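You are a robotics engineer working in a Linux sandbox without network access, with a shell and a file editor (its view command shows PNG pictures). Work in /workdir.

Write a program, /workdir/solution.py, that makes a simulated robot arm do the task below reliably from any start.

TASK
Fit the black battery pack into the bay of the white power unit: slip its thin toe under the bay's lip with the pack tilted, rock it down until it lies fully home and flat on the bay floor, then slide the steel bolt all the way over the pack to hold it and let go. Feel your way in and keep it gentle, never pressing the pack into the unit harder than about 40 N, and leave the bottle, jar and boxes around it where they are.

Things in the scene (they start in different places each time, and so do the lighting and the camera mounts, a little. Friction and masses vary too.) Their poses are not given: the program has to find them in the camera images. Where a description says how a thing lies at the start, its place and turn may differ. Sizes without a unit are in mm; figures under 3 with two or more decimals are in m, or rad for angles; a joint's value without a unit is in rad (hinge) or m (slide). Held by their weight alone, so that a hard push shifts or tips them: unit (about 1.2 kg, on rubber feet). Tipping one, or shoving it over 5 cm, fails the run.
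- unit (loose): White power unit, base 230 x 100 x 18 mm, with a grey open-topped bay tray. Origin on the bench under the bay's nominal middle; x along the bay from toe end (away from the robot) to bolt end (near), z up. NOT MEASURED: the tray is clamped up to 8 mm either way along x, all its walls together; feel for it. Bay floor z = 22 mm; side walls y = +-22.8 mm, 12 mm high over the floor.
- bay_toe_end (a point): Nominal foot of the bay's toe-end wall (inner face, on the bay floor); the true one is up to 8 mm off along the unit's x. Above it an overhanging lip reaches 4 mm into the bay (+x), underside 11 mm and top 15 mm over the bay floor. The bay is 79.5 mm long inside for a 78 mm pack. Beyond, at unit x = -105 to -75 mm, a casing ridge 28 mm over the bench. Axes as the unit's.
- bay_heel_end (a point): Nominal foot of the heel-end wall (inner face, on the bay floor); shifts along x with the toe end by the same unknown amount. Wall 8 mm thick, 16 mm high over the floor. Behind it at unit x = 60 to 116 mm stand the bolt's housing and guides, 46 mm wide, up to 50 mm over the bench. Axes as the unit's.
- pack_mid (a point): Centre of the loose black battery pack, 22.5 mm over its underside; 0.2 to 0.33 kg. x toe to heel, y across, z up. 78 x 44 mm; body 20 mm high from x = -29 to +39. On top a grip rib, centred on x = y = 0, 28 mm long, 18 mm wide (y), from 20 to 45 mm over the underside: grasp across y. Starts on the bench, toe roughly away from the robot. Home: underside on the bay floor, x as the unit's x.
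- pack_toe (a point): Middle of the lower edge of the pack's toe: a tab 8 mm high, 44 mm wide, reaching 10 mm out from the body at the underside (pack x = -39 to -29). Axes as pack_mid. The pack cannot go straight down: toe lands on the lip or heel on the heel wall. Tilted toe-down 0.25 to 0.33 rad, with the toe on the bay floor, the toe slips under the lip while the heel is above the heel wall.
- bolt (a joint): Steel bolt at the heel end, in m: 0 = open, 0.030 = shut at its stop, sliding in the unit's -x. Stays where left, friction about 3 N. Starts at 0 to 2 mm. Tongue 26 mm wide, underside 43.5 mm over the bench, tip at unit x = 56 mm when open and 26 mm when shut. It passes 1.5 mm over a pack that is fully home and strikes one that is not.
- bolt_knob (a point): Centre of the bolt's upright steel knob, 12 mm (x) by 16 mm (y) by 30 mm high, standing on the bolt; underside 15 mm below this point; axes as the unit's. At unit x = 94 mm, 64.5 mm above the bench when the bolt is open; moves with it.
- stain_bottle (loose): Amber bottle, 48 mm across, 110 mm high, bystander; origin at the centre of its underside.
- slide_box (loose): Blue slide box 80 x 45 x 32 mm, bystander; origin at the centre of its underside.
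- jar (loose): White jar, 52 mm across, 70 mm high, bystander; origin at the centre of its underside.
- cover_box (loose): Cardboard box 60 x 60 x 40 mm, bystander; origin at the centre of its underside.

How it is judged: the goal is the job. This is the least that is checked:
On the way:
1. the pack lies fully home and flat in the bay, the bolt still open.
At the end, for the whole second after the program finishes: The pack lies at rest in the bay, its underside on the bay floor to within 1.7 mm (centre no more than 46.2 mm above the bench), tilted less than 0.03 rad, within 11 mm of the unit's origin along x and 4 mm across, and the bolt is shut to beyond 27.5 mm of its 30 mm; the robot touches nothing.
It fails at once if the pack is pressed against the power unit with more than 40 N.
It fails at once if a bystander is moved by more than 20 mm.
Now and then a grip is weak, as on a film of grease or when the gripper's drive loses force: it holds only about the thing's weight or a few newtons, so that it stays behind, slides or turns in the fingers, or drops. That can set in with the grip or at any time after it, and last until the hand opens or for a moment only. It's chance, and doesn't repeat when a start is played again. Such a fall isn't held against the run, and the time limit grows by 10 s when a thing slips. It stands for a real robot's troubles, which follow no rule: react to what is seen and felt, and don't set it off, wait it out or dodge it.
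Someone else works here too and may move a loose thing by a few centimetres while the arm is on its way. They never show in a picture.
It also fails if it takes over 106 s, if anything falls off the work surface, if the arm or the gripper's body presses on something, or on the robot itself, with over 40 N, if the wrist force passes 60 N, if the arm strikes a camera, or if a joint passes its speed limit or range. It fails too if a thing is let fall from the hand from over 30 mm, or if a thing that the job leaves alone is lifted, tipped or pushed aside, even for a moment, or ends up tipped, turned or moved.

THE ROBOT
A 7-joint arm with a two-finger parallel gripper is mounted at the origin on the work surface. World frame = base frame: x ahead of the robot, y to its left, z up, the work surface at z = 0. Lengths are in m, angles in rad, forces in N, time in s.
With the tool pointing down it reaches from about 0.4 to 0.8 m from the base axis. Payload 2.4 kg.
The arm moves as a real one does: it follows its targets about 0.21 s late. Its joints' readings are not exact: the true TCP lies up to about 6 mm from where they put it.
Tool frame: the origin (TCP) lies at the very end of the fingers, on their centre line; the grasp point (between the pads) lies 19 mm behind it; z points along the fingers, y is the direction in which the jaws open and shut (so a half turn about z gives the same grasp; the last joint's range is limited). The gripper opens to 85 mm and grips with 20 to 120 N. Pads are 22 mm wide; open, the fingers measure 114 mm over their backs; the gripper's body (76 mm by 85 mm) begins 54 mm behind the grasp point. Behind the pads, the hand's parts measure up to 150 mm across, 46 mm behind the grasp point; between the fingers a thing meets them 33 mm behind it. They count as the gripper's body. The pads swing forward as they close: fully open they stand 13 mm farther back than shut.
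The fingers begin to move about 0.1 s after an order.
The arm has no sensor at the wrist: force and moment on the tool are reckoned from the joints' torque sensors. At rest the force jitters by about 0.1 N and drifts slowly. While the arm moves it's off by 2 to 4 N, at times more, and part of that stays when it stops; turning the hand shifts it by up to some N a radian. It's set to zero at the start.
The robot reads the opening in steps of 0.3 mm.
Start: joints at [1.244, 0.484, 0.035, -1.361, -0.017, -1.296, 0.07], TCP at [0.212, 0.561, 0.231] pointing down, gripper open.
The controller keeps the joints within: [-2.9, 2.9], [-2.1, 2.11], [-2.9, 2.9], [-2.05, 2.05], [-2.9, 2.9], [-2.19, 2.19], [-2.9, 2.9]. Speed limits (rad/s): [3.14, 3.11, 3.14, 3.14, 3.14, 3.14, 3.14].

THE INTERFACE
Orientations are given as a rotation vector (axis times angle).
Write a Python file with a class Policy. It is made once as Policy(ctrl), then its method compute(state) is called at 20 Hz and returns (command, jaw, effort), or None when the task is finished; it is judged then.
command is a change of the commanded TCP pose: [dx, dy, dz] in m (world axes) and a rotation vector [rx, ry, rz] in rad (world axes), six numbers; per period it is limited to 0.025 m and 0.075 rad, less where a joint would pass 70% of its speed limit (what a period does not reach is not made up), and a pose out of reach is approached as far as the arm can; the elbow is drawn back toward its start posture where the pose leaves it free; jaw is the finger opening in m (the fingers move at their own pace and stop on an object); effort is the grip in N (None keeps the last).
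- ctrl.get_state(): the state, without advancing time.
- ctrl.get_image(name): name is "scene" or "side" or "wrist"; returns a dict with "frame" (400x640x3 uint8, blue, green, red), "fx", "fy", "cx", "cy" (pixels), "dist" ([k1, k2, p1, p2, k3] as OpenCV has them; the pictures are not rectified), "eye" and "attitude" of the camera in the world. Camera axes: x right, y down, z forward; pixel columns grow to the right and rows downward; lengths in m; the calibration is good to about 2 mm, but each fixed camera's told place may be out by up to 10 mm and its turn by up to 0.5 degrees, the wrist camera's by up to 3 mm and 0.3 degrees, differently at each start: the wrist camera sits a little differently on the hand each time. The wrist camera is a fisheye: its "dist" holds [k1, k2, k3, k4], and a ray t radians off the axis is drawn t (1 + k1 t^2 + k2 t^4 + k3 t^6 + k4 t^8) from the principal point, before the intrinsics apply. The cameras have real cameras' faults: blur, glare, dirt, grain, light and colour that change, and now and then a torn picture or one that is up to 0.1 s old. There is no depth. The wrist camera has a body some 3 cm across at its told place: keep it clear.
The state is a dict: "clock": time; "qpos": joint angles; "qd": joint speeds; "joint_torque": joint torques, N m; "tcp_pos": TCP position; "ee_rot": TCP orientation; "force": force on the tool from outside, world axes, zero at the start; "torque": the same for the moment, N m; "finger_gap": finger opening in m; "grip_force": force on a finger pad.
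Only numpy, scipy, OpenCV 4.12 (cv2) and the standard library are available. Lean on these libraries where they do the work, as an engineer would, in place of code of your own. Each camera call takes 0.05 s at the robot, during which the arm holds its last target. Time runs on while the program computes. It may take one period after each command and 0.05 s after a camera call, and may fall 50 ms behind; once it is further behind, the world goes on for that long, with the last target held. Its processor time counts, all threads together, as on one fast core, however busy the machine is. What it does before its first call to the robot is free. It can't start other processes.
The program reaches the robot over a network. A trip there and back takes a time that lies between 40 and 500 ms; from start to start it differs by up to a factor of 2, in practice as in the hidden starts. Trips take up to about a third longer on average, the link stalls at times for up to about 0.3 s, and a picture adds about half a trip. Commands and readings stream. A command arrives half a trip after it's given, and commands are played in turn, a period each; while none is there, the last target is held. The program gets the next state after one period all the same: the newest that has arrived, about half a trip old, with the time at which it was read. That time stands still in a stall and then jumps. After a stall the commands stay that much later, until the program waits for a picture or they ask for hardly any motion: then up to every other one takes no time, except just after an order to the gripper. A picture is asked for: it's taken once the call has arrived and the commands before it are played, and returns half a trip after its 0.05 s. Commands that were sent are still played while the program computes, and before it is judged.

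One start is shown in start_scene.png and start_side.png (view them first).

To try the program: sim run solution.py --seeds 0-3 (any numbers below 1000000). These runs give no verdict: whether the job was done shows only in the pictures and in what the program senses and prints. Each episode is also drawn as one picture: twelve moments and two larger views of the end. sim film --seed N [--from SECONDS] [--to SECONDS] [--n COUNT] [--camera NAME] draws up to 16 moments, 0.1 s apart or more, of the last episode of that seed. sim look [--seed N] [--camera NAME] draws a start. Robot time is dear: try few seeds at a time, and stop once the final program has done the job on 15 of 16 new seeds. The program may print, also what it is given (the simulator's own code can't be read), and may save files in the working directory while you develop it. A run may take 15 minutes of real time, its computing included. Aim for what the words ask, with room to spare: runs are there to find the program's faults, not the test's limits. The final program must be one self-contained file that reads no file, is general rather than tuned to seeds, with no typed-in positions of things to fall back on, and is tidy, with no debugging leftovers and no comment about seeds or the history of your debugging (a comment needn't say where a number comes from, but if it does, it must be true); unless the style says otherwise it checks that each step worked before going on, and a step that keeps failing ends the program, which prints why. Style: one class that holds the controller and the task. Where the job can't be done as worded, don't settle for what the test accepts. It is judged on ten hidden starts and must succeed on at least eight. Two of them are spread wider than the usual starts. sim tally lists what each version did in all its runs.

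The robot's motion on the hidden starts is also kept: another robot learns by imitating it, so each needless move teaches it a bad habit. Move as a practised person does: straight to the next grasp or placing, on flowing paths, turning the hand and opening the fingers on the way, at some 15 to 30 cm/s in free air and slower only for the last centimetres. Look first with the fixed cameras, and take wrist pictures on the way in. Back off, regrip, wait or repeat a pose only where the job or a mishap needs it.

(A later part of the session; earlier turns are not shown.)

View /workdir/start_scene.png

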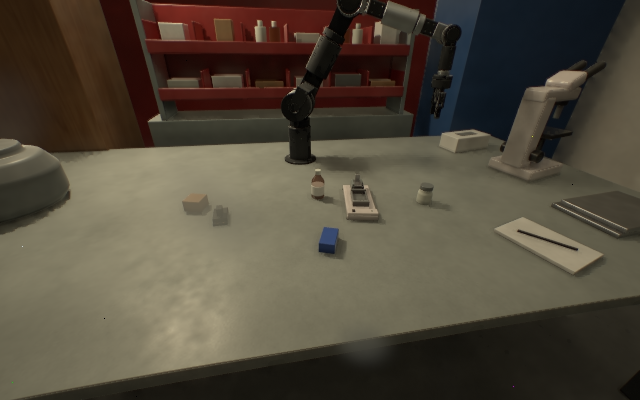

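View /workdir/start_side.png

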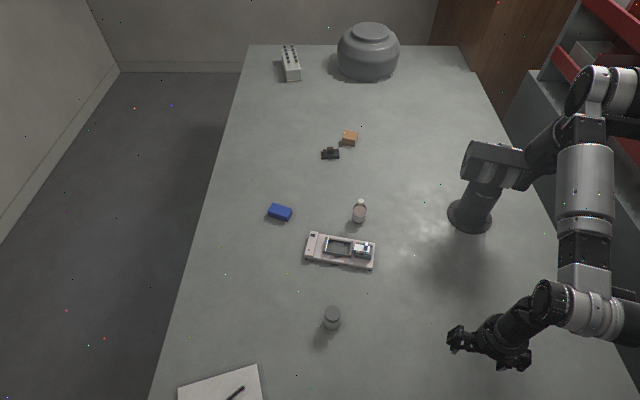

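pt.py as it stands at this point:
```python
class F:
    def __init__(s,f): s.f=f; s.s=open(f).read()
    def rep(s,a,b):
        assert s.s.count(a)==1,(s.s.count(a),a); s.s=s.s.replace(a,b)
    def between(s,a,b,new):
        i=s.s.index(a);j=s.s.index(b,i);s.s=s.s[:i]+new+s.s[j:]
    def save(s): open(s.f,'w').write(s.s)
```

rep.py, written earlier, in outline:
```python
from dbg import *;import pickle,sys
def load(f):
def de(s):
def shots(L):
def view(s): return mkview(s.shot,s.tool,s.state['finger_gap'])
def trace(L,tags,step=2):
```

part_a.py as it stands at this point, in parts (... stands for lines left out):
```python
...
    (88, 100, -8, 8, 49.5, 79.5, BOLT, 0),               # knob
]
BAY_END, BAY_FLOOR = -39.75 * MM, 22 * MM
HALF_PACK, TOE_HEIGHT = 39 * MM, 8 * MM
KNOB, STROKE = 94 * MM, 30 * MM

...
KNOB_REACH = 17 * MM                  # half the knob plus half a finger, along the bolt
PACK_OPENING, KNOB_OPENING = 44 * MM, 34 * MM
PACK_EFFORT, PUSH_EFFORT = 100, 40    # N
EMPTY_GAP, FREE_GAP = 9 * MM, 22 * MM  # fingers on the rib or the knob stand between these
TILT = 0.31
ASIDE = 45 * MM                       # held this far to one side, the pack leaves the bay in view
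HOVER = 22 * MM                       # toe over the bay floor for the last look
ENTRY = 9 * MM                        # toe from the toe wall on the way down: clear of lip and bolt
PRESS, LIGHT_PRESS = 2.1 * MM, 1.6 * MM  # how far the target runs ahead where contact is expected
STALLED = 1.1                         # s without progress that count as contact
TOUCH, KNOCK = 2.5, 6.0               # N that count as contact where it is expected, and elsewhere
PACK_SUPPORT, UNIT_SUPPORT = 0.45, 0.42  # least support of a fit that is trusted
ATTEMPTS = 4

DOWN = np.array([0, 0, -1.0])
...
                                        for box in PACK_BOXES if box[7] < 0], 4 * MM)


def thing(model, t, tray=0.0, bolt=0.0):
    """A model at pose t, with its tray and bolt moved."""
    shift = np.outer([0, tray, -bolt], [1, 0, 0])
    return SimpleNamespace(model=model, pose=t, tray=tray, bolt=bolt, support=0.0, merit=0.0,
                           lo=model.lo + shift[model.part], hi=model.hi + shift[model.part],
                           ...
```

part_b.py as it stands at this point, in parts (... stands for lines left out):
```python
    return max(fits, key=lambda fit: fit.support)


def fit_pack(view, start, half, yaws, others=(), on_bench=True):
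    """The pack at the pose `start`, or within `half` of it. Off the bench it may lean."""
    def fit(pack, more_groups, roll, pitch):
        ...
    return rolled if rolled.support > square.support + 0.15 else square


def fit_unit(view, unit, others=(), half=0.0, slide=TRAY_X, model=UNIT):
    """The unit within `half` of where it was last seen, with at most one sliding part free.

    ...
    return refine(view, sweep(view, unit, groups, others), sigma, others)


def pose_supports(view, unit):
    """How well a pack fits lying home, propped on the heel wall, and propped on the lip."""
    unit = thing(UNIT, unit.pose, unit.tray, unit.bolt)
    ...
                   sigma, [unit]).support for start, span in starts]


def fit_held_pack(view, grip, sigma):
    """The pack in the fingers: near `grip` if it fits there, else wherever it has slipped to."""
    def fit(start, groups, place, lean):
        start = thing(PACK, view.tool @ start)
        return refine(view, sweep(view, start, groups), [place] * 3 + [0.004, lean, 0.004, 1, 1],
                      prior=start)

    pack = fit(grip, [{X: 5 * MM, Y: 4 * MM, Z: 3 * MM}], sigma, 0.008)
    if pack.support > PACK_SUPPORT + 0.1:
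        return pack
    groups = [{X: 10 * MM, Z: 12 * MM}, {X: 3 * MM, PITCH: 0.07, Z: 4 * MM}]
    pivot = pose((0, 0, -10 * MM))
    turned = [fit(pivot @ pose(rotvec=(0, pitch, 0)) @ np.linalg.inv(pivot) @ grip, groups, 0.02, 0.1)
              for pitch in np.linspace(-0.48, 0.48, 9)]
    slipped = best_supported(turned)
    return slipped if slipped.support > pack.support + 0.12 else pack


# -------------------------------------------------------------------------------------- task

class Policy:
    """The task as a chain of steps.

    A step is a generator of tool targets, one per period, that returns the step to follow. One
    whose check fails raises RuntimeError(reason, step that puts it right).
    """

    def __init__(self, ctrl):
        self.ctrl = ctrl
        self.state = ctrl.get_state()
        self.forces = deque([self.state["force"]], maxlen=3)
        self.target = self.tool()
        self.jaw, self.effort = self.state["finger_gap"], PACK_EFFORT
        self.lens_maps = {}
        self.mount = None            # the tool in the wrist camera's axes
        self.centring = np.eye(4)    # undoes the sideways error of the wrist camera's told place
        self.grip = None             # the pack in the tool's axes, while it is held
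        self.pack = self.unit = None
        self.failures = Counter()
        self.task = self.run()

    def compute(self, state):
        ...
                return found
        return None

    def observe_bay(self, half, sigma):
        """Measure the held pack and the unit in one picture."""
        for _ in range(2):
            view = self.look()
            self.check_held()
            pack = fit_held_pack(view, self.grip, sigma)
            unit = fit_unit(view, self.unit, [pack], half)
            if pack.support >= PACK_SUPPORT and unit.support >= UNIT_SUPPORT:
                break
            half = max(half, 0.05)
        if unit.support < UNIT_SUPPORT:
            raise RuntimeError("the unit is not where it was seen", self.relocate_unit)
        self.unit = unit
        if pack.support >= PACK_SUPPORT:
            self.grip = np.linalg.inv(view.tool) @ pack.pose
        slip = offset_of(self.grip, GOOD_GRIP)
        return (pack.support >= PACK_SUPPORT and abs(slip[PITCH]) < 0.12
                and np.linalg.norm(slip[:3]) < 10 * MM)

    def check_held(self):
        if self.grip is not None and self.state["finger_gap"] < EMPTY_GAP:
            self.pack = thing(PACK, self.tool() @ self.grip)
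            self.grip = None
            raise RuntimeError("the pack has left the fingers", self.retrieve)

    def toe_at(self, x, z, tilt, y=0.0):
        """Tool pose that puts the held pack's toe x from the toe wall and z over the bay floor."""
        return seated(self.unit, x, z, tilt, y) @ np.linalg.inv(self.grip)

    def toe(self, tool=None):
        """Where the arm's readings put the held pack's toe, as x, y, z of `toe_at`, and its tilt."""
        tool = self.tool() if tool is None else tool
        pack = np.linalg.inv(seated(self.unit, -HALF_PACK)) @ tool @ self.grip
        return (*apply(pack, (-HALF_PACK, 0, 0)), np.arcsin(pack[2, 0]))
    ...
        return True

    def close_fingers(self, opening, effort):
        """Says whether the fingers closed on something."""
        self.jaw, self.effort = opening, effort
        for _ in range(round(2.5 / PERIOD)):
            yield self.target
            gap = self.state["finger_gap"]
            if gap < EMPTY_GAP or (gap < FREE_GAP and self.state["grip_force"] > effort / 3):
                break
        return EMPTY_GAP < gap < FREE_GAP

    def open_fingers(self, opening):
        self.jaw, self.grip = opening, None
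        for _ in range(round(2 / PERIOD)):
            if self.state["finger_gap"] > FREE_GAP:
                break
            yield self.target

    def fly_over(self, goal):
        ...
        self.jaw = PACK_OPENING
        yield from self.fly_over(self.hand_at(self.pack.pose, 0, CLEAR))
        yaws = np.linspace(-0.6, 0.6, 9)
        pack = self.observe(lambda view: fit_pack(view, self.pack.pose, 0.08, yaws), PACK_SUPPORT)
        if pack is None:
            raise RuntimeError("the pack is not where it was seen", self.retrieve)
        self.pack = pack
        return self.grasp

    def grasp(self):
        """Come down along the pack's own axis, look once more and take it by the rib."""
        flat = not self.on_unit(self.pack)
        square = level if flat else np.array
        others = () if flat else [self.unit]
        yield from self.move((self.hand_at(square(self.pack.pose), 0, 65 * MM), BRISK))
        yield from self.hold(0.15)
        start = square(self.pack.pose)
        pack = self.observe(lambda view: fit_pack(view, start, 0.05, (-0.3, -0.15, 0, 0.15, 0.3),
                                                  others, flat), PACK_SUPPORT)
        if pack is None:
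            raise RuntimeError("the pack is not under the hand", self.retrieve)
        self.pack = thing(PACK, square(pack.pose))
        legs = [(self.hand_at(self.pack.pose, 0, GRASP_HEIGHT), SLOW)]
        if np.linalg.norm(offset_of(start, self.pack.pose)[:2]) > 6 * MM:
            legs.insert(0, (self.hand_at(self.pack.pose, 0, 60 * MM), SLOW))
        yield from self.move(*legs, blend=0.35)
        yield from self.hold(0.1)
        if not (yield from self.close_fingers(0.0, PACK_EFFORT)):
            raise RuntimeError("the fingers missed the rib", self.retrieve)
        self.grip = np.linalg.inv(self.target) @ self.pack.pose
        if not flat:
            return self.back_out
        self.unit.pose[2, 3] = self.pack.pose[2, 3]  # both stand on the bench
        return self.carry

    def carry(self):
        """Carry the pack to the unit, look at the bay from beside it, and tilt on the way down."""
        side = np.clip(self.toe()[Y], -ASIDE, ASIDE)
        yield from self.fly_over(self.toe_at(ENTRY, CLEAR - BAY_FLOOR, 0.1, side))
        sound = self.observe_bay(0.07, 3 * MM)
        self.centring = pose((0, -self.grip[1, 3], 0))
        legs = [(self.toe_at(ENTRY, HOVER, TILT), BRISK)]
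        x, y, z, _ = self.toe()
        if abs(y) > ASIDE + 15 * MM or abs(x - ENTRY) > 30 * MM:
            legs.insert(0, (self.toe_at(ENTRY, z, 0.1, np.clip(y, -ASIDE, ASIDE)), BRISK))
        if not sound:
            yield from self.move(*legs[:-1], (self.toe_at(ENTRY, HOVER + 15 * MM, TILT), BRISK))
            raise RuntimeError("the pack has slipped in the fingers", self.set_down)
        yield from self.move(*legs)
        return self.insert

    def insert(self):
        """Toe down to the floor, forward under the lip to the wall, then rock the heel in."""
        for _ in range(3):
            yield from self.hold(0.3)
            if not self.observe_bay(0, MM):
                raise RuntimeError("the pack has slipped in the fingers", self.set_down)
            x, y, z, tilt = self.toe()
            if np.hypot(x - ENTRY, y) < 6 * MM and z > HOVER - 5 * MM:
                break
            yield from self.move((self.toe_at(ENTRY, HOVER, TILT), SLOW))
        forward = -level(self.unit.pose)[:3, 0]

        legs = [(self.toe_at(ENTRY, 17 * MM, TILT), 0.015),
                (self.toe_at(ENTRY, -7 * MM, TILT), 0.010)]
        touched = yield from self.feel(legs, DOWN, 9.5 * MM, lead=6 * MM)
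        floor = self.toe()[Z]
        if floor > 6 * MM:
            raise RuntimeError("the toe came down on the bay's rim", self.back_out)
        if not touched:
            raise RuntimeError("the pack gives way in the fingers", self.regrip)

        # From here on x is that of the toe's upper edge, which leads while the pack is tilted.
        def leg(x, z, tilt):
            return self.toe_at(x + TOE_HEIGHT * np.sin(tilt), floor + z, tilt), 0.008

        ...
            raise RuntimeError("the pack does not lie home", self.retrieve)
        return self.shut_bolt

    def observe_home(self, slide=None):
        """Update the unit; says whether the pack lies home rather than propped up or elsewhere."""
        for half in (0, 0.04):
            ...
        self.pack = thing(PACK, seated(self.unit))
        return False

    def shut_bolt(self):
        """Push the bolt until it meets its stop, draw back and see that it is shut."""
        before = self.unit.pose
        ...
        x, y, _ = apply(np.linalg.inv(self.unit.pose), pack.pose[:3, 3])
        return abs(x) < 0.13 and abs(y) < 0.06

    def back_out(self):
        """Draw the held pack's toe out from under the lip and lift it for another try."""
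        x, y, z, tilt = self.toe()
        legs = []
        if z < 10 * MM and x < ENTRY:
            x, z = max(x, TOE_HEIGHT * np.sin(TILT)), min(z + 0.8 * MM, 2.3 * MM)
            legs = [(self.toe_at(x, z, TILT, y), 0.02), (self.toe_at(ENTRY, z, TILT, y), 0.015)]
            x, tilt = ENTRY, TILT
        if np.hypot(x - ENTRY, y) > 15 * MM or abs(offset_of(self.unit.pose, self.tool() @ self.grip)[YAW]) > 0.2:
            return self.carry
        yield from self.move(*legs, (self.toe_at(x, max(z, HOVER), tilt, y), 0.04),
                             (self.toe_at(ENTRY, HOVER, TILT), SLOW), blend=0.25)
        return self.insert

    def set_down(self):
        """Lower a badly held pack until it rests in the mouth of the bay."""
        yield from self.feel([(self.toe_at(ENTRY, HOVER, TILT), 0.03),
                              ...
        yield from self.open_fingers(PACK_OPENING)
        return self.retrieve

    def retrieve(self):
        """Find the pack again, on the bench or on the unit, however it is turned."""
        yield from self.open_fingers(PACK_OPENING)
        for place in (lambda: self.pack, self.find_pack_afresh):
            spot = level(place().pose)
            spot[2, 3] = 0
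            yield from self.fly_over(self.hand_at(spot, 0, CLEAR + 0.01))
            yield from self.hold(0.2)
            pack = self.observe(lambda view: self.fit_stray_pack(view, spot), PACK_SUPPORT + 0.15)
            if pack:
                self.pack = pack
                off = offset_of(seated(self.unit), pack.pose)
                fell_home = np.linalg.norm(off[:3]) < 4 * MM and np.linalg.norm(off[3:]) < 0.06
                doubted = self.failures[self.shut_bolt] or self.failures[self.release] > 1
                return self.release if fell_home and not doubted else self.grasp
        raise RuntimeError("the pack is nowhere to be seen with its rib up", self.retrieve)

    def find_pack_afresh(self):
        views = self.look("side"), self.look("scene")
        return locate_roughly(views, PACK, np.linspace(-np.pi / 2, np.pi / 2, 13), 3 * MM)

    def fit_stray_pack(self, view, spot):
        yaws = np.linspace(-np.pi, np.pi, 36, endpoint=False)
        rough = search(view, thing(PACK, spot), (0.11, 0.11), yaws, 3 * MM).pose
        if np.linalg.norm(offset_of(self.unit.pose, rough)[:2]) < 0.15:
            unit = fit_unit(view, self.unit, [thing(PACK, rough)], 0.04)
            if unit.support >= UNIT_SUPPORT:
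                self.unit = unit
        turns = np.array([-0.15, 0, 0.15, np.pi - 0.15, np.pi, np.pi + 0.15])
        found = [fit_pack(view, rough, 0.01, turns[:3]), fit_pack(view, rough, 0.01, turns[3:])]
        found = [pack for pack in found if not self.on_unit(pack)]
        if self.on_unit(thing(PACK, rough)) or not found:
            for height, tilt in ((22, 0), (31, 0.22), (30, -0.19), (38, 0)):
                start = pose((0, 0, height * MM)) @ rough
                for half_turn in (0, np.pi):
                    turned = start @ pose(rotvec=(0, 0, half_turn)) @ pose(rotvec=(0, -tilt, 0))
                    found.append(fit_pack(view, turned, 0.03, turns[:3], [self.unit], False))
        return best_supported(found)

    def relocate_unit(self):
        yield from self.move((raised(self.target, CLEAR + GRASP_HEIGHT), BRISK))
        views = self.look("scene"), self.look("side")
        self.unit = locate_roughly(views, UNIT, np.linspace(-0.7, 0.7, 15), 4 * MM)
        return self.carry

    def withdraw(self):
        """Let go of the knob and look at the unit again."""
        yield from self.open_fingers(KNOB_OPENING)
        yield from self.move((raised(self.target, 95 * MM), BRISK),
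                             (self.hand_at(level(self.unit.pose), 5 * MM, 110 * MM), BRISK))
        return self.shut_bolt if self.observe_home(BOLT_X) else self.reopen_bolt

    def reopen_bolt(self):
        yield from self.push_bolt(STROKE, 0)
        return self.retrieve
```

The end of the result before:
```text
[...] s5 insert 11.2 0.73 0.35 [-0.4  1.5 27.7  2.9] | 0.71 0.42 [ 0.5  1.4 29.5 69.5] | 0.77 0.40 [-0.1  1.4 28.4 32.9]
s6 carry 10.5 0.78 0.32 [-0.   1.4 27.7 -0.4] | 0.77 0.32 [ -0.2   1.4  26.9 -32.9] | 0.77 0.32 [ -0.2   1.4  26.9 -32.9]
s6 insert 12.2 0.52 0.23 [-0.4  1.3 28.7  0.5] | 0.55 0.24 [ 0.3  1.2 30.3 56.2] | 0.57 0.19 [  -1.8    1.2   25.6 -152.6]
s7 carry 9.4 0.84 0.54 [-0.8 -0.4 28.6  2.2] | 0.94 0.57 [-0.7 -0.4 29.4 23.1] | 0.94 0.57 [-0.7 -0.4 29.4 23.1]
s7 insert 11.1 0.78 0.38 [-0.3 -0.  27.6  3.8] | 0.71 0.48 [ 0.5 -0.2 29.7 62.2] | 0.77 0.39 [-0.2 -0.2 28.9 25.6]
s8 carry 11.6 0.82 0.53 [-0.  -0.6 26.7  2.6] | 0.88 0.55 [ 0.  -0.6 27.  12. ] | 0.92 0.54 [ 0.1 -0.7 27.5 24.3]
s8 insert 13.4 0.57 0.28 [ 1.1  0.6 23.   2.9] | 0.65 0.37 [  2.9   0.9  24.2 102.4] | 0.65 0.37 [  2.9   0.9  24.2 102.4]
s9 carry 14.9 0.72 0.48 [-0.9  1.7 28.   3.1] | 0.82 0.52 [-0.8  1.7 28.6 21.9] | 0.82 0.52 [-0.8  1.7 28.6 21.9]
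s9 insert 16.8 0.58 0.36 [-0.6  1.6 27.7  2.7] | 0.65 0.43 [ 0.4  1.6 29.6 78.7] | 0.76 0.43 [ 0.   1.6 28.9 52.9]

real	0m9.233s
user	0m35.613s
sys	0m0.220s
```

```bash
cd /workdir && cat > p12.py <<'E'
from pt import F
a=F('part_a.py')
a.rep('''

def thing(model''','''TIPPED_PACKS = [  # lying on either side
    build_model([(x0, x1, *sorted((side * z0, side * z1)), y0 + 22, y1 + 22, part, tone)
                 for x0, x1, y0, y1, z0, z1, part, tone in PACK_BOXES if tone < 0], 2.5 * MM)
    for side in (1, -1)]


def thing(model''')
a.rep("HALF_PACK, TOE_HEIGHT = 39 * MM, 8 * MM","HALF_PACK, HALF_WIDTH, TOE_HEIGHT = 39 * MM, 22 * MM, 8 * MM")
a.rep("ATTEMPTS = 4","ATTEMPTS = 5")
a.save()
b=F('part_b.py')
b.between("def fit_pack(","def fit_unit(",'''def fit_pack(view, start, half=0.0, yaws=()):
    """A pack that lies on the bench as `start` does, or within `half` of it and turned."""
    starts = [start, search(view, start, (half, half), yaws, 2 * MM)] if half else [start]
    sigma = [0.02, 0.02, 4 * MM, 0.005, 0.005, 0.1, 1, 1]
    return best_supported(refine(view, sweep(view, pack, PACK_SWEEPS), sigma) for pack in starts)


def fit_pack_in_bay(view, unit):
    """The pack fitted lying home, then propped on the heel wall and on the lip in a few places."""
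    unit = thing(UNIT, unit.pose, unit.tray, unit.bolt)
    rests = [seated(unit)]
    rests += [seated(unit, x * MM, 0, np.arctan2(16, 79.5 - x)) for x in (6, 12, 18)]
    rests += [seated(unit, x * MM, 15.3 * MM, -0.2) for x in (0, -6)]
    groups, sigma = [{X: 3 * MM, Y: MM, Z: MM}], [2 * MM, MM, MM, 0.01, 0.01, 0.01, 1, 1]
    return [refine(view, sweep(view, thing(PACK, rest), groups, [unit]), sigma, [unit])
            for rest in rests]


def fit_pack_on_unit(view, unit, starts):
    """The pack resting in the bay, or else leaning on the unit near one of the poses `starts`."""
    pitching = {X: 4 * MM, PITCH: 0.12, Z: 6 * MM}
    rolling = {Y: 6 * MM, ROLL: 0.3, Z: 4 * MM}

    def fit(pack, groups, roll):
        sigma = [0.02, 0.02, 4 * MM, roll, 0.05, 0.1, 1, 1]
        return refine(view, sweep(view, pack, groups, [unit]), sigma, [unit])

    resting = best_supported(fit_pack_in_bay(view, unit))
    square = best_supported(fit(thing(PACK, t), [*PACK_SWEEPS, pitching], 0.005) for t in starts)
    rolled = fit(square, [rolling, pitching], 0.1)
    leaning = rolled if rolled.support > square.support + 0.15 else square
    return leaning if leaning.support > resting.support + 0.2 else resting


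''')
b.between("def pose_supports(","# ------",'''def fit_held_pack(view, grip, sigma):
    """The pack in the fingers, within about `sigma` of the pose `grip` in the tool's axes."""
    start = thing(PACK, view.tool @ grip)
    near = sweep(view, start, [{X: 5 * MM, Y: 4 * MM, Z: 3 * MM}])
    return refine(view, near, [sigma] * 3 + [0.004, 0.008, 0.004, 1, 1], prior=start)


def fit_slipped_pack(view, grip):
    """The pack wherever it may have slid or turned to between the pads."""
    groups = [{X: 10 * MM, Y: 2 * MM, Z: 12 * MM}, {X: 3 * MM, PITCH: 0.07, Z: 4 * MM}]
    fits = []
    for pitch in np.linspace(-0.48, 0.48, 9):
        turn = pose((0, 0, -10 * MM), (0, pitch, 0)) @ pose((0, 0, 10 * MM))
        start = thing(PACK, view.tool @ turn @ grip)
        fits.append(refine(view, sweep(view, start, groups), [0.02] * 3 + [0.004, 0.1, 0.004, 1, 1],
                           prior=start))
    return max(fits, key=lambda fit: fit.merit)


def rib_side(tipped):
    """Which way along its model's y the rib of a tipped pack points."""
    return np.sign(tipped.lo[-1, 1])


def handle(pack):
    """The axes in which a pack is grasped: a tipped one is taken by the two ends of its rib."""
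    if pack.model is PACK:
        return pack.pose
    ways = [pack.pose @ pose((0, rib_side(pack) * 37 * MM, -14 * MM), (0, 0, turn))
            for turn in (np.pi / 2, -np.pi / 2)]
    return min(ways, key=lambda t: t[:2, 0] @ t[:2, 3])


''')
b.rep('''        self.pack = self.unit = None
''','''        self.pack = self.unit = None
        self.clear_spot = None       # where the pack lay at first
''')
b.between("    def observe_bay(","    def check_held",'''    def observe_bay(self, half, sigma):
        """Measure the unit and the held pack in one picture; gives the picture and the pack."""
        for _ in range(2):
            view = self.look()
            self.check_held()
            pack = fit_held_pack(view, self.grip, sigma)
            unit = fit_unit(view, self.unit, [pack], half)
            if pack.support >= PACK_SUPPORT and unit.support >= UNIT_SUPPORT:
                break
            half = max(half, 0.05)
        if unit.support < UNIT_SUPPORT:
            raise RuntimeError("the unit is not where it was seen", self.relocate_unit)
        self.unit = unit
        return view, pack

    def slip(self, view, pack):
        """How far the pack is seen from where it was thought to be held."""
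        return np.linalg.norm(offset_of(view.tool @ self.grip, pack.pose)[:3])

    def observe_home(self, slide=None):
        """Update the unit; says whether the pack lies home rather than propped up or elsewhere."""
        for half in (0, 0.04):
            view = self.look()
            unit = fit_unit(view, self.unit, (), half, slide, LOADED_UNIT)
            home, *propped = (pack.support for pack in fit_pack_in_bay(view, unit))
            if unit.support >= UNIT_SUPPORT and home > max(0.4, max(propped) - 0.1):
                self.unit = thing(UNIT, unit.pose, unit.tray, unit.bolt)
                return True
        self.pack = thing(PACK, seated(self.unit))
        return False

''')
i=b.s.rindex("    def observe_home(");j=b.s.index("    def shut_bolt(");b.s=b.s[:i]+b.s[j:]
b.rep("        if self.grip is not None and self.state[\"finger_gap\"] < EMPTY_GAP:\n            self.pack = thing(PACK,","        if self.grip is not None and self.state[\"finger_gap\"] < EMPTY_GAP:\n            self.pack = thing(PACK,")
b.rep("fit_pack(view, self.pack.pose, 0.08, yaws)","fit_pack(view, self.pack, 0.08, yaws)")
b.rep('''        self.pack = pack
        return self.grasp

    def grasp''','''        self.pack, self.clear_spot = pack, level(pack.pose)
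        return self.grasp

    def grasp''')
b.between("    def grasp(","        forward = -level",'''    def grasp(self):
        """Come down along the pack's own axis, look once more and take it by the rib."""
        on_unit, expected = self.on_unit(self.pack), handle(self.pack)
        yield from self.move((self.hand_at(expected, 0, 65 * MM), BRISK))
        yield from self.hold(0.15)
        pack = self.observe(self.fit_pack_below, PACK_SUPPORT)
        if pack is None:
            raise RuntimeError("the pack is not under the hand", self.retrieve)
        self.pack = pack
        legs = [(self.hand_at(handle(pack), 0, GRASP_HEIGHT), SLOW)]
        if np.linalg.norm(offset_of(expected, handle(pack))[:2]) > 6 * MM:
            legs.insert(0, (self.hand_at(handle(pack), 0, 60 * MM), SLOW))
        yield from self.move(*legs, blend=0.35)
        yield from self.hold(0.1)
        if not (yield from self.close_fingers(0.0, PACK_EFFORT)):
            raise RuntimeError("the fingers missed the rib", self.retrieve)
        self.grip = np.linalg.inv(self.target) @ pack.pose
        if pack.model is not PACK:
            return self.turn_upright
        if on_unit:
            return self.back_out
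        self.unit.pose[2, 3] = pack.pose[2, 3]  # both stand on the bench
        return self.carry

    def fit_pack_below(self, view):
        if not self.on_unit(self.pack):
            return fit_pack(view, self.pack, 0.05, np.linspace(-0.3, 0.3, 5))
        self.refit_unit(view, self.pack, 0)
        return fit_pack_on_unit(view, self.unit, [self.pack.pose])

    def carry(self):
        """Carry the pack to the unit, look at the bay from beside it, and tilt on the way down."""
        side = np.copysign(ASIDE, self.toe()[Y])
        yield from self.fly_over(self.toe_at(ENTRY, CLEAR - BAY_FLOOR, 0.1, side))
        view, pack = self.observe_bay(0.07, 3 * MM)
        if pack.support < 0.65 or self.slip(view, pack) > 4 * MM:
            slipped = fit_slipped_pack(view, self.grip)
            pack = slipped if slipped.merit > pack.merit + 0.05 else pack
        if pack.support >= PACK_SUPPORT:
            self.grip = np.linalg.inv(view.tool) @ pack.pose
            self.centring = pose((0, -self.grip[1, 3], 0))
        x, y, z, _ = self.toe()
        legs = []
        if abs(y) > ASIDE + 15 * MM or abs(x - ENTRY) > 30 * MM:
            legs.append((self.toe_at(ENTRY, z, 0.1, np.clip(y, -ASIDE, ASIDE)), BRISK))
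        off = offset_of(self.grip, GOOD_GRIP)
        if pack.support < PACK_SUPPORT or abs(off[PITCH]) > 0.15 or np.linalg.norm(off[:3]) > 8 * MM:
            yield from self.move(*legs, (self.toe_at(ENTRY, HOVER + 15 * MM, TILT), BRISK))
            raise RuntimeError("the pack sits badly in the fingers", self.set_down)
        yield from self.move(*legs, (self.toe_at(ENTRY, HOVER, TILT), BRISK))
        return self.insert

    def insert(self):
        """Toe down to the floor, forward under the lip to the wall, then rock the heel in."""
        for _ in range(3):
            yield from self.hold(0.3)
            view, pack = self.observe_bay(0, MM)
            if pack.support < PACK_SUPPORT - 0.05 or self.slip(view, pack) > 3 * MM:
                raise RuntimeError("the pack has slipped in the fingers", self.carry)
            self.grip = np.linalg.inv(view.tool) @ pack.pose
            x, y, z, _ = self.toe()
            if np.hypot(x - ENTRY, y) < 6 * MM and z > HOVER - 5 * MM:
                break
            yield from self.move((self.toe_at(ENTRY, HOVER, TILT), SLOW))
''')
b.rep("self.feel(legs, DOWN, 9.5 * MM, lead=6 * MM)","self.feel(legs, DOWN, 9.5 * MM, lead=5.5 * MM)")
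b.rep('''        """Says whether the fingers closed on something."""
        self.jaw, self.effort = opening, effort
        for _ in range(round(2.5 / PERIOD)):
            yield self.target
            gap = self.state["finger_gap"]
            if gap < EMPTY_GAP or (gap < FREE_GAP and self.state["grip_force"] > effort / 3):
                break
        return EMPTY_GAP < gap < FREE_GAP
''','''        """Says whether the fingers closed on something."""
        self.jaw, self.effort = opening, effort
        for _ in range(round(2.5 / PERIOD)):
            yield self.target
            gap = self.state["finger_gap"]
            if gap < EMPTY_GAP or (gap < WIDEST_GAP and self.state["grip_force"] > effort / 3):
                break
        return EMPTY_GAP < gap < WIDEST_GAP
''')
b.rep('''    def open_fingers(self, opening):
        self.jaw, self.grip = opening, None
        for _ in range(round(2 / PERIOD)):
            if self.state["finger_gap"] > FREE_GAP:
''','''    def open_fingers(self, opening):
        free = min(self.state["finger_gap"] + 6 * MM, WIDEST_GAP)
        self.jaw, self.grip = opening, None
        for _ in range(round(2 / PERIOD)):
            if self.state["finger_gap"] > free:
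''')
b.between("    def back_out(","    def set_down",'''    def back_out(self):
        """Draw the held pack's toe out from under the lip and lift it for another try."""
        x, y, z, tilt = self.toe()
        legs = []
        if z < 10 * MM and x < ENTRY:
            x, z = max(x, TOE_HEIGHT * np.sin(TILT)), min(z + 0.8 * MM, 2.3 * MM)
            legs = [(self.toe_at(x, z, TILT, y), 0.02), (self.toe_at(ENTRY, z, TILT, y), 0.015)]
        last = legs[-1][0] if legs else self.target
        yield from self.move(*legs, (pose((0, 0, 15 * MM)) @ last, 0.05), blend=0.25)
        return self.carry

''')
b.between("    def retrieve(","    def relocate_unit",'''    def retrieve(self):
        """Find the pack again, on the bench or on the unit, however it is turned."""
        yield from self.open_fingers(PACK_OPENING)
        for place in (lambda: self.pack, self.find_pack_afresh):
            spot = pose((*place().pose[:2, 3], 0), (0, 0, yaw_of(self.unit.pose)))
            yield from self.fly_over(self.hand_at(spot, 0, CLEAR + 0.01))
            yield from self.hold(0.2)
            pack = self.observe(lambda view: self.fit_stray_pack(view, spot), PACK_SUPPORT + 0.1)
            if pack:
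                self.pack = pack
                home = np.abs(offset_of(seated(self.unit), pack.pose) / ([4 * MM] * 3 + [0.06] * 3))
                doubted = self.failures[self.shut_bolt] or self.failures[self.release] > 1
                return self.release if home.max() < 1 and not doubted else self.grasp
        raise RuntimeError("the pack is not to be seen lying so that it can be taken", self.retrieve)

    def find_pack_afresh(self):
        views = self.look("side"), self.look("scene")
        return locate_roughly(views, PACK, np.linspace(-np.pi / 2, np.pi / 2, 13), 3 * MM)

    def refit_unit(self, view, pack, half):
        unit = fit_unit(view, self.unit, [pack], half)
        if unit.support >= UNIT_SUPPORT:
            self.unit = unit

    def fit_stray_pack(self, view, spot):
        """The pack near `spot`: on the bench, upright or tipped, or else on the unit."""
        yaws = np.linspace(-np.pi, np.pi, 24, endpoint=False)
        rough = search(view, thing(PACK, spot), (0.12, 0.12), yaws, 3 * MM)
        if np.linalg.norm(offset_of(self.unit.pose, spot)[:2]) < 0.1:
            self.refit_unit(view, rough, 0.04)
        found = [fit_pack(view, thing(model, rough.pose), 0.04, yaws)
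                 for model in (PACK, *TIPPED_PACKS)]
        found = [pack for pack in found if not self.on_unit(pack)]
        if self.on_unit(rough) or not found:
            starts = [pose((0, 0, height * MM)) @ rough.pose @ pose(rotvec=(0, 0, turn))
                      @ pose(rotvec=(0, -tilt, 0)) for turn in (0, np.pi)
                      for height, tilt in ((22, 0), (31, 0.22), (30, -0.19), (38, 0))]
            found.append(fit_pack_on_unit(view, self.unit, starts))
        return best_supported(found)

    def turn_upright(self):
        """Stand a tipped pack on its lower edge where it lay at first, and let it settle flat."""
        side = rib_side(self.pack)
        spot = level(self.pack.pose) if self.clear_spot is None else self.clear_spot

        def on_edge(height, lean):
            edge = pose((0, side * HALF_WIDTH, height), (side * lean, 0, 0))
            return spot @ edge @ np.linalg.inv(self.grip)

        yield from self.fly_over(on_edge(CLEAR, 0))
        yield from self.move((on_edge(12 * MM, LEAN), BRISK))
        yield from self.hold(0.4)
        yield from self.feel([(on_edge(-6 * MM, LEAN), 0.012)], DOWN, 10 * MM)
        yield from self.open_fingers(PACK_OPENING)
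        yield from self.move((self.target @ pose((0, 0, -50 * MM)), BRISK))
        self.pack = thing(PACK, spot)
        return self.retrieve

''')
b.save()
a=F('part_a.py')
a.rep("EMPTY_GAP, FREE_GAP = 9 * MM, 22 * MM  # fingers on the rib or the knob stand between these","EMPTY_GAP, WIDEST_GAP = 9 * MM, 31 * MM  # fingers on the rib or the knob stand between these")
a.rep("TILT = 0.31\n","TILT = 0.31\nLEAN = 0.85                           # turned this far, a tipped pack falls onto its underside\n")
a.rep("\nDOWN = ","\nPACK_SWEEPS = [{Y: 8 * MM, YAW: 0.15}, {X: 10 * MM, Y: 2 * MM, Z: 6 * MM},\n               {Y: 2 * MM, YAW: 0.04, Z: 4 * MM}]\nDOWN = ")
a.save()
E
python3 p12.py; cat > ts.py <<'E'
from rep import *;import glob,time
exec(open('part_b.py').read())
nm=lambda o:'P' if o.model is PACK else 'T%d'%rib_side(o)
fs=[]
for f in sys.argv[1:]:
    S=shots(load(f));U=None
    for s in S:
        if s.tag in('carry','insert') and 'U' in s.objs:U=s.objs['U']
        if s.tag=='survey' and 'U' in s.objs and U is None:U=s.objs['U']
        if s.cam!='wrist' or s.tag not in('retrieve','release','shut_bolt','grasp') or U is None: continue
        v=view(s);t0=time.time()
        P=Policy.__new__(Policy);P.unit=U
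        if s.tag in('release','shut_bolt'):
            u=s.objs['U'];print(f,s.tag,np.array([p.support for p in fit_pack_in_bay(v,u)])*100);continue
        if s.tag=='grasp' and s.state['clock']<9:continue
        spot=pose((*s.tool[:2,3],0),(0,0,yaw_of(U.pose)))
        p=P.fit_stray_pack(v,spot)
        print(f,s.tag,'%.1f'%s.state['clock'],nm(p),'%.2f'%p.support,offset_of(seated(P.unit),p.pose)*1000,'%.1fs'%(time.time()-t0),np.array([p.support for p in fit_pack_in_bay(v,P.unit)])*100)
        fs.append(label(overlay(v,[p],(380,380)),'%s %.1f'%(f,s.state['clock'])))
if fs:cv2.imwrite('m.png',tile(fs[:20],5))
E
python3 ts.py data/f2[0-3].pkl data/s7.pkl data/s9.pkl data/s1[0-8].pkl data/s4[35].pkl
```

View /workdir/m.png

```text
data/f20.pkl retrieve 23.9 P 0.63 [   4.8    0.5   10.2   -0.2 -213.1    3.1] 1.0s [28.9 63.  61.9 20.4 37.7 38.1]
data/f20.pkl grasp 25.8 P 0.69 [   4.     0.3   10.6    8.6 -214.7   -0.6] 0.7s [18.  69.3 61.8 31.   6.4 33. ]
data/f21.pkl retrieve 13.4 P 0.69 [-2.7  0.7  2.3 -0.2 -8.8  0.5] 1.1s [69.  53.5 37.8 37.4 45.6 49.5]
data/f21.pkl retrieve 14.5 P 0.71 [-2.4  0.7  2.2 -0.2 -7.2  0.2] 0.9s [71.1 51.4 28.8 40.7 45.1 50. ]
data/f21.pkl retrieve 18.5 T-1 0.88 [  30.4  146.9  -20.     1.9    0.4 -534.5] 0.6s [36.1 25.9 27.5 23.1  8.2 20.2]
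data/f21.pkl retrieve 19.0 T-1 0.87 [  30.3  146.8  -19.8    1.8    0.3 -535.1] 0.6s [36.7 31.7 29.4 28.6 17.3 20. ]
data/f21.pkl retrieve 21.9 P 0.72 [-2.4  0.6  2.2 -0.6 -7.   0.6] 1.0s [71.8 52.1 28.6 36.1 45.1 49. ]
data/f21.pkl retrieve 22.9 P 0.70 [-2.4  0.7  2.2 -0.4 -6.3  0.4] 0.8s [69.7 52.8 29.9 39.6 44.7 50. ]
data/f21.pkl retrieve 25.3 P 0.54 [-2.1  0.8  0.9 -1.  -8.6  0.9] 1.1s [54.2 40.2 19.7 32.4 25.1 39.9]
data/f21.pkl retrieve 26.3 T-1 0.91 [  31.2  147.4  -22.9    3.2   -0.3 -524.9] 0.6s [58.7 38.7 36.4 35.2 24.2 37.9]
data/f21.pkl retrieve 28.0 P 0.72 [-2.3  0.8  2.2 -0.9 -6.5 -0.1] 0.9s [71.8 51.4 28.1 38.8 46.  48. ]
data/f21.pkl retrieve 29.1 P 0.70 [-2.4  0.7  2.2 -0.3 -6.8  0.5] 1.0s [69.7 52.8 28.8 39.  45.6 51. ]
data/f21.pkl retrieve 31.4 P 0.55 [-2.1  0.8  0.9 -1.1 -8.7  0.5] 1.0s [55.  38.6 20.8 33.  25.1 40.7]
data/f21.pkl retrieve 32.3 T-1 0.91 [  31.2  147.4  -22.9    3.2   -0.3 -525.2] 0.6s [57.9 38.  34.5 31.3 23.6 37.4]
data/f21.pkl retrieve 33.8 P 0.71 [-2.4  0.8  2.1 -0.9 -6.7  0.2] 0.9s [71.1 52.1 29.7 38.8 46.  47.5]
data/f21.pkl retrieve 34.7 P 0.68 [-2.4  0.7  2.2 -0.2 -6.7  0.2] 1.0s [67.6 52.1 33.2 39.  42.8 47. ]
data/f21.pkl retrieve 37.3 P 0.43 [-1.6 -0.5  0.8  2.7 -1.8 -4. ] 0.8s [42.9 21.1 23.  20.6 32.8 30.7]
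data/f21.pkl retrieve 37.7 P 0.42 [-1.6 -0.5  0.8  2.9 -1.6 -4.1] 0.8s [42.  22.2 26.  19.7 31.5 30.3]
data/f22.pkl retrieve 19.2 P 0.88 [-0.8  0.2  2.3 -2.7  0.2 -4.2] 0.9s [87.6 59.  58.5 52.4 42.4 48.4]
data/f22.pkl grasp 21.1 P 0.62 [-0.6 -0.3  1.7 -0.4  1.9 -0.4] 1.0s [61.6 35.7 36.6 36.8 35.1 36.8]
data/f23.pkl retrieve 13.1 T1 0.55 [  10.7   96.6   -5.9    1.4   -1.1 -149.2] 0.6s [54.4 43.9 32.4 28.4 41.9 47.5]
data/f23.pkl retrieve 13.6 T1 0.45 [  17.7  101.6  -19.    -0.5    0.5 -131.1] 0.4s [52.5 43.8 31.9 32.4 42.  45.7]
data/f23.pkl retrieve 15.8 T1 0.41 [ 21.6 109.5 -18.6  -1.8   0.6  29. ] 0.4s [42.2 23.4 24.3 18.3 25.2 24.9]
data/f23.pkl retrieve 16.3 T1 0.44 [  15.   106.9   -8.8   -2.1   -0.3 -125.3] 0.4s [42.4 25.5 26.7 20.  30.3 31.2]
data/f23.pkl retrieve 17.7 T-1 0.46 [  28.9  112.2  -16.8   -0.1   -0.3 3009.6] 0.6s [61.2 42.1 31.9 28.  39.8 42.5]
data/f23.pkl retrieve 18.2 T1 0.45 [  15.3  102.   -19.3   -0.4   -0.3 -142.1] 0.5s [50.3 40.1 31.5 32.4 38.8 40.9]
data/f23.pkl retrieve 20.4 T-1 0.43 [  14.5  106.6   -8.5   -0.7    1.5 3000. ] 0.4s [38.7 24.  26.1 17.4 25.2 25.8]
data/f23.pkl retrieve 20.9 T1 0.43 [  15.   106.9   -8.9   -1.9   -0.3 -124.9] 0.5s [39.4 24.5 28.  19.6 27.1 26.1]
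data/f23.pkl retrieve 22.4 T-1 0.44 [  28.3  111.8  -15.6   -0.3   -0.1 3010.9] 0.5s [61.7 39.3 29.7 29.4 39.2 42.5]
data/f23.pkl retrieve 22.9 T1 0.45 [  17.4  101.3  -17.5   -0.1    0.5 -128.7] 0.5s [49.4 40.1 29.7 30.  38.8 40.9]
data/f23.pkl retrieve 25.1 T-1 0.43 [  14.4  106.6   -8.4   -0.7    1.8 2999.8] 0.4s [40.1 21.4 24.9 18.7 22.8 25.3]
data/f23.pkl retrieve 25.5 T1 0.45 [  15.   106.9   -9.    -1.9   -0.4 -126.9] 0.4s [42.4 27.1 30.8 19.6 26.2 26.5]
data/f23.pkl retrieve 26.9 T-1 0.44 [  27.5  110.9  -12.4   -0.3   -0.1 3010.8] 0.5s [61.7 37.6 30.2 26.8 39.  40.3]
data/f23.pkl retrieve 27.4 T1 0.45 [  17.5  101.3  -17.5   -0.3    0.4 -128.3] 0.6s [50.  41.8 32.4 30.5 40.  42.4]
data/f23.pkl retrieve 29.4 T1 0.41 [ 22.  109.4 -19.3  -1.3   0.4  31.3] 0.4s [44.  23.4 24.4 19.6 24.  24.9]
data/f23.pkl retrieve 29.9 T1 0.46 [  15.   106.9   -8.9   -2.    -0.4 -124.8] 0.4s [42.4 25.7 26.1 17.3 30.7 30. ]
data/s7.pkl release [74.1 29.4 22.2 26.  33.8 34.2]
data/s7.pkl shut_bolt [78.1 51.1 45.2 40.6 37.3 45.3]
data/s9.pkl retrieve 9.1 P 0.95 [-192.9 -426.   -22.5   -0.7    3.   195. ] 0.4s [0. 0. 0. 0. 0. 0.]
data/s9.pkl grasp 10.6 P 0.78 [-192.5 -426.   -22.7   -1.2    1.   193.7] 0.4s [0. 0. 0. 0. 0. 0.]
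data/s9.pkl release [73.4 38.1 31.2 33.5 31.6 29.6]
data/s9.pkl shut_bolt [69.1 53.4 36.2 41.1 49.1 50.2]
data/s10.pkl release [74.4 44.4 27.3 32.7 34.1 37.7]
data/s10.pkl shut_bolt [69.3 48.1 35.6 33.8 26.6 43.8]
data/s10.pkl shut_bolt [71.5 46.6 27.5 31.5 25.4 43.8]
data/s11.pkl release [45.9 44.4 35.1 31.6 28.1 30.3]
data/s11.pkl shut_bolt [84.1 49.7 41.2 38.7 34.8 42.1]
data/s12.pkl release [67.9 33.9 26.2 18.1 31.2 40.5]
data/s12.pkl shut_bolt [86.2 49.5 34.7 35.3 33.5 41.1]
data/s13.pkl release [61.2 45.1 45.5 30.1 34.4 38.8]
data/s13.pkl shut_bolt [83.2 48.1 40.8 43.8 35.  56.4]
data/s13.pkl shut_bolt [84.6 53.  41.9 42.1 37.  53.9]
data/s13.pkl shut_bolt [84.6 52.  45.8 42.7 36.5 56.4]
data/s13.pkl shut_bolt [80.7 54.7 45.6 39.7 41.6 54.3]
data/s16.pkl release [67.2 30.  20.  20.4 23.6 24.9]
data/s16.pkl shut_bolt [75.9 49.3 41.1 40.6 25.6 39.5]
data/s18.pkl release [73.9 43.3 30.4 23.4 37.7 40.1]
data/s18.pkl shut_bolt [90.9 45.2 33.7 31.2 41.1 41.4]
data/s43.pkl release [69.9 40.8 25.7 35.2 41.1 41.5]
data/s43.pkl shut_bolt [91.5 57.9 44.5 44.8 49.8 55.2]
data/s45.pkl release [56.2 37.  27.8 21.2 32.1 37.6]
data/s45.pkl shut_bolt [65.1 46.1 33.3 38.3 48.6 50.2]
```

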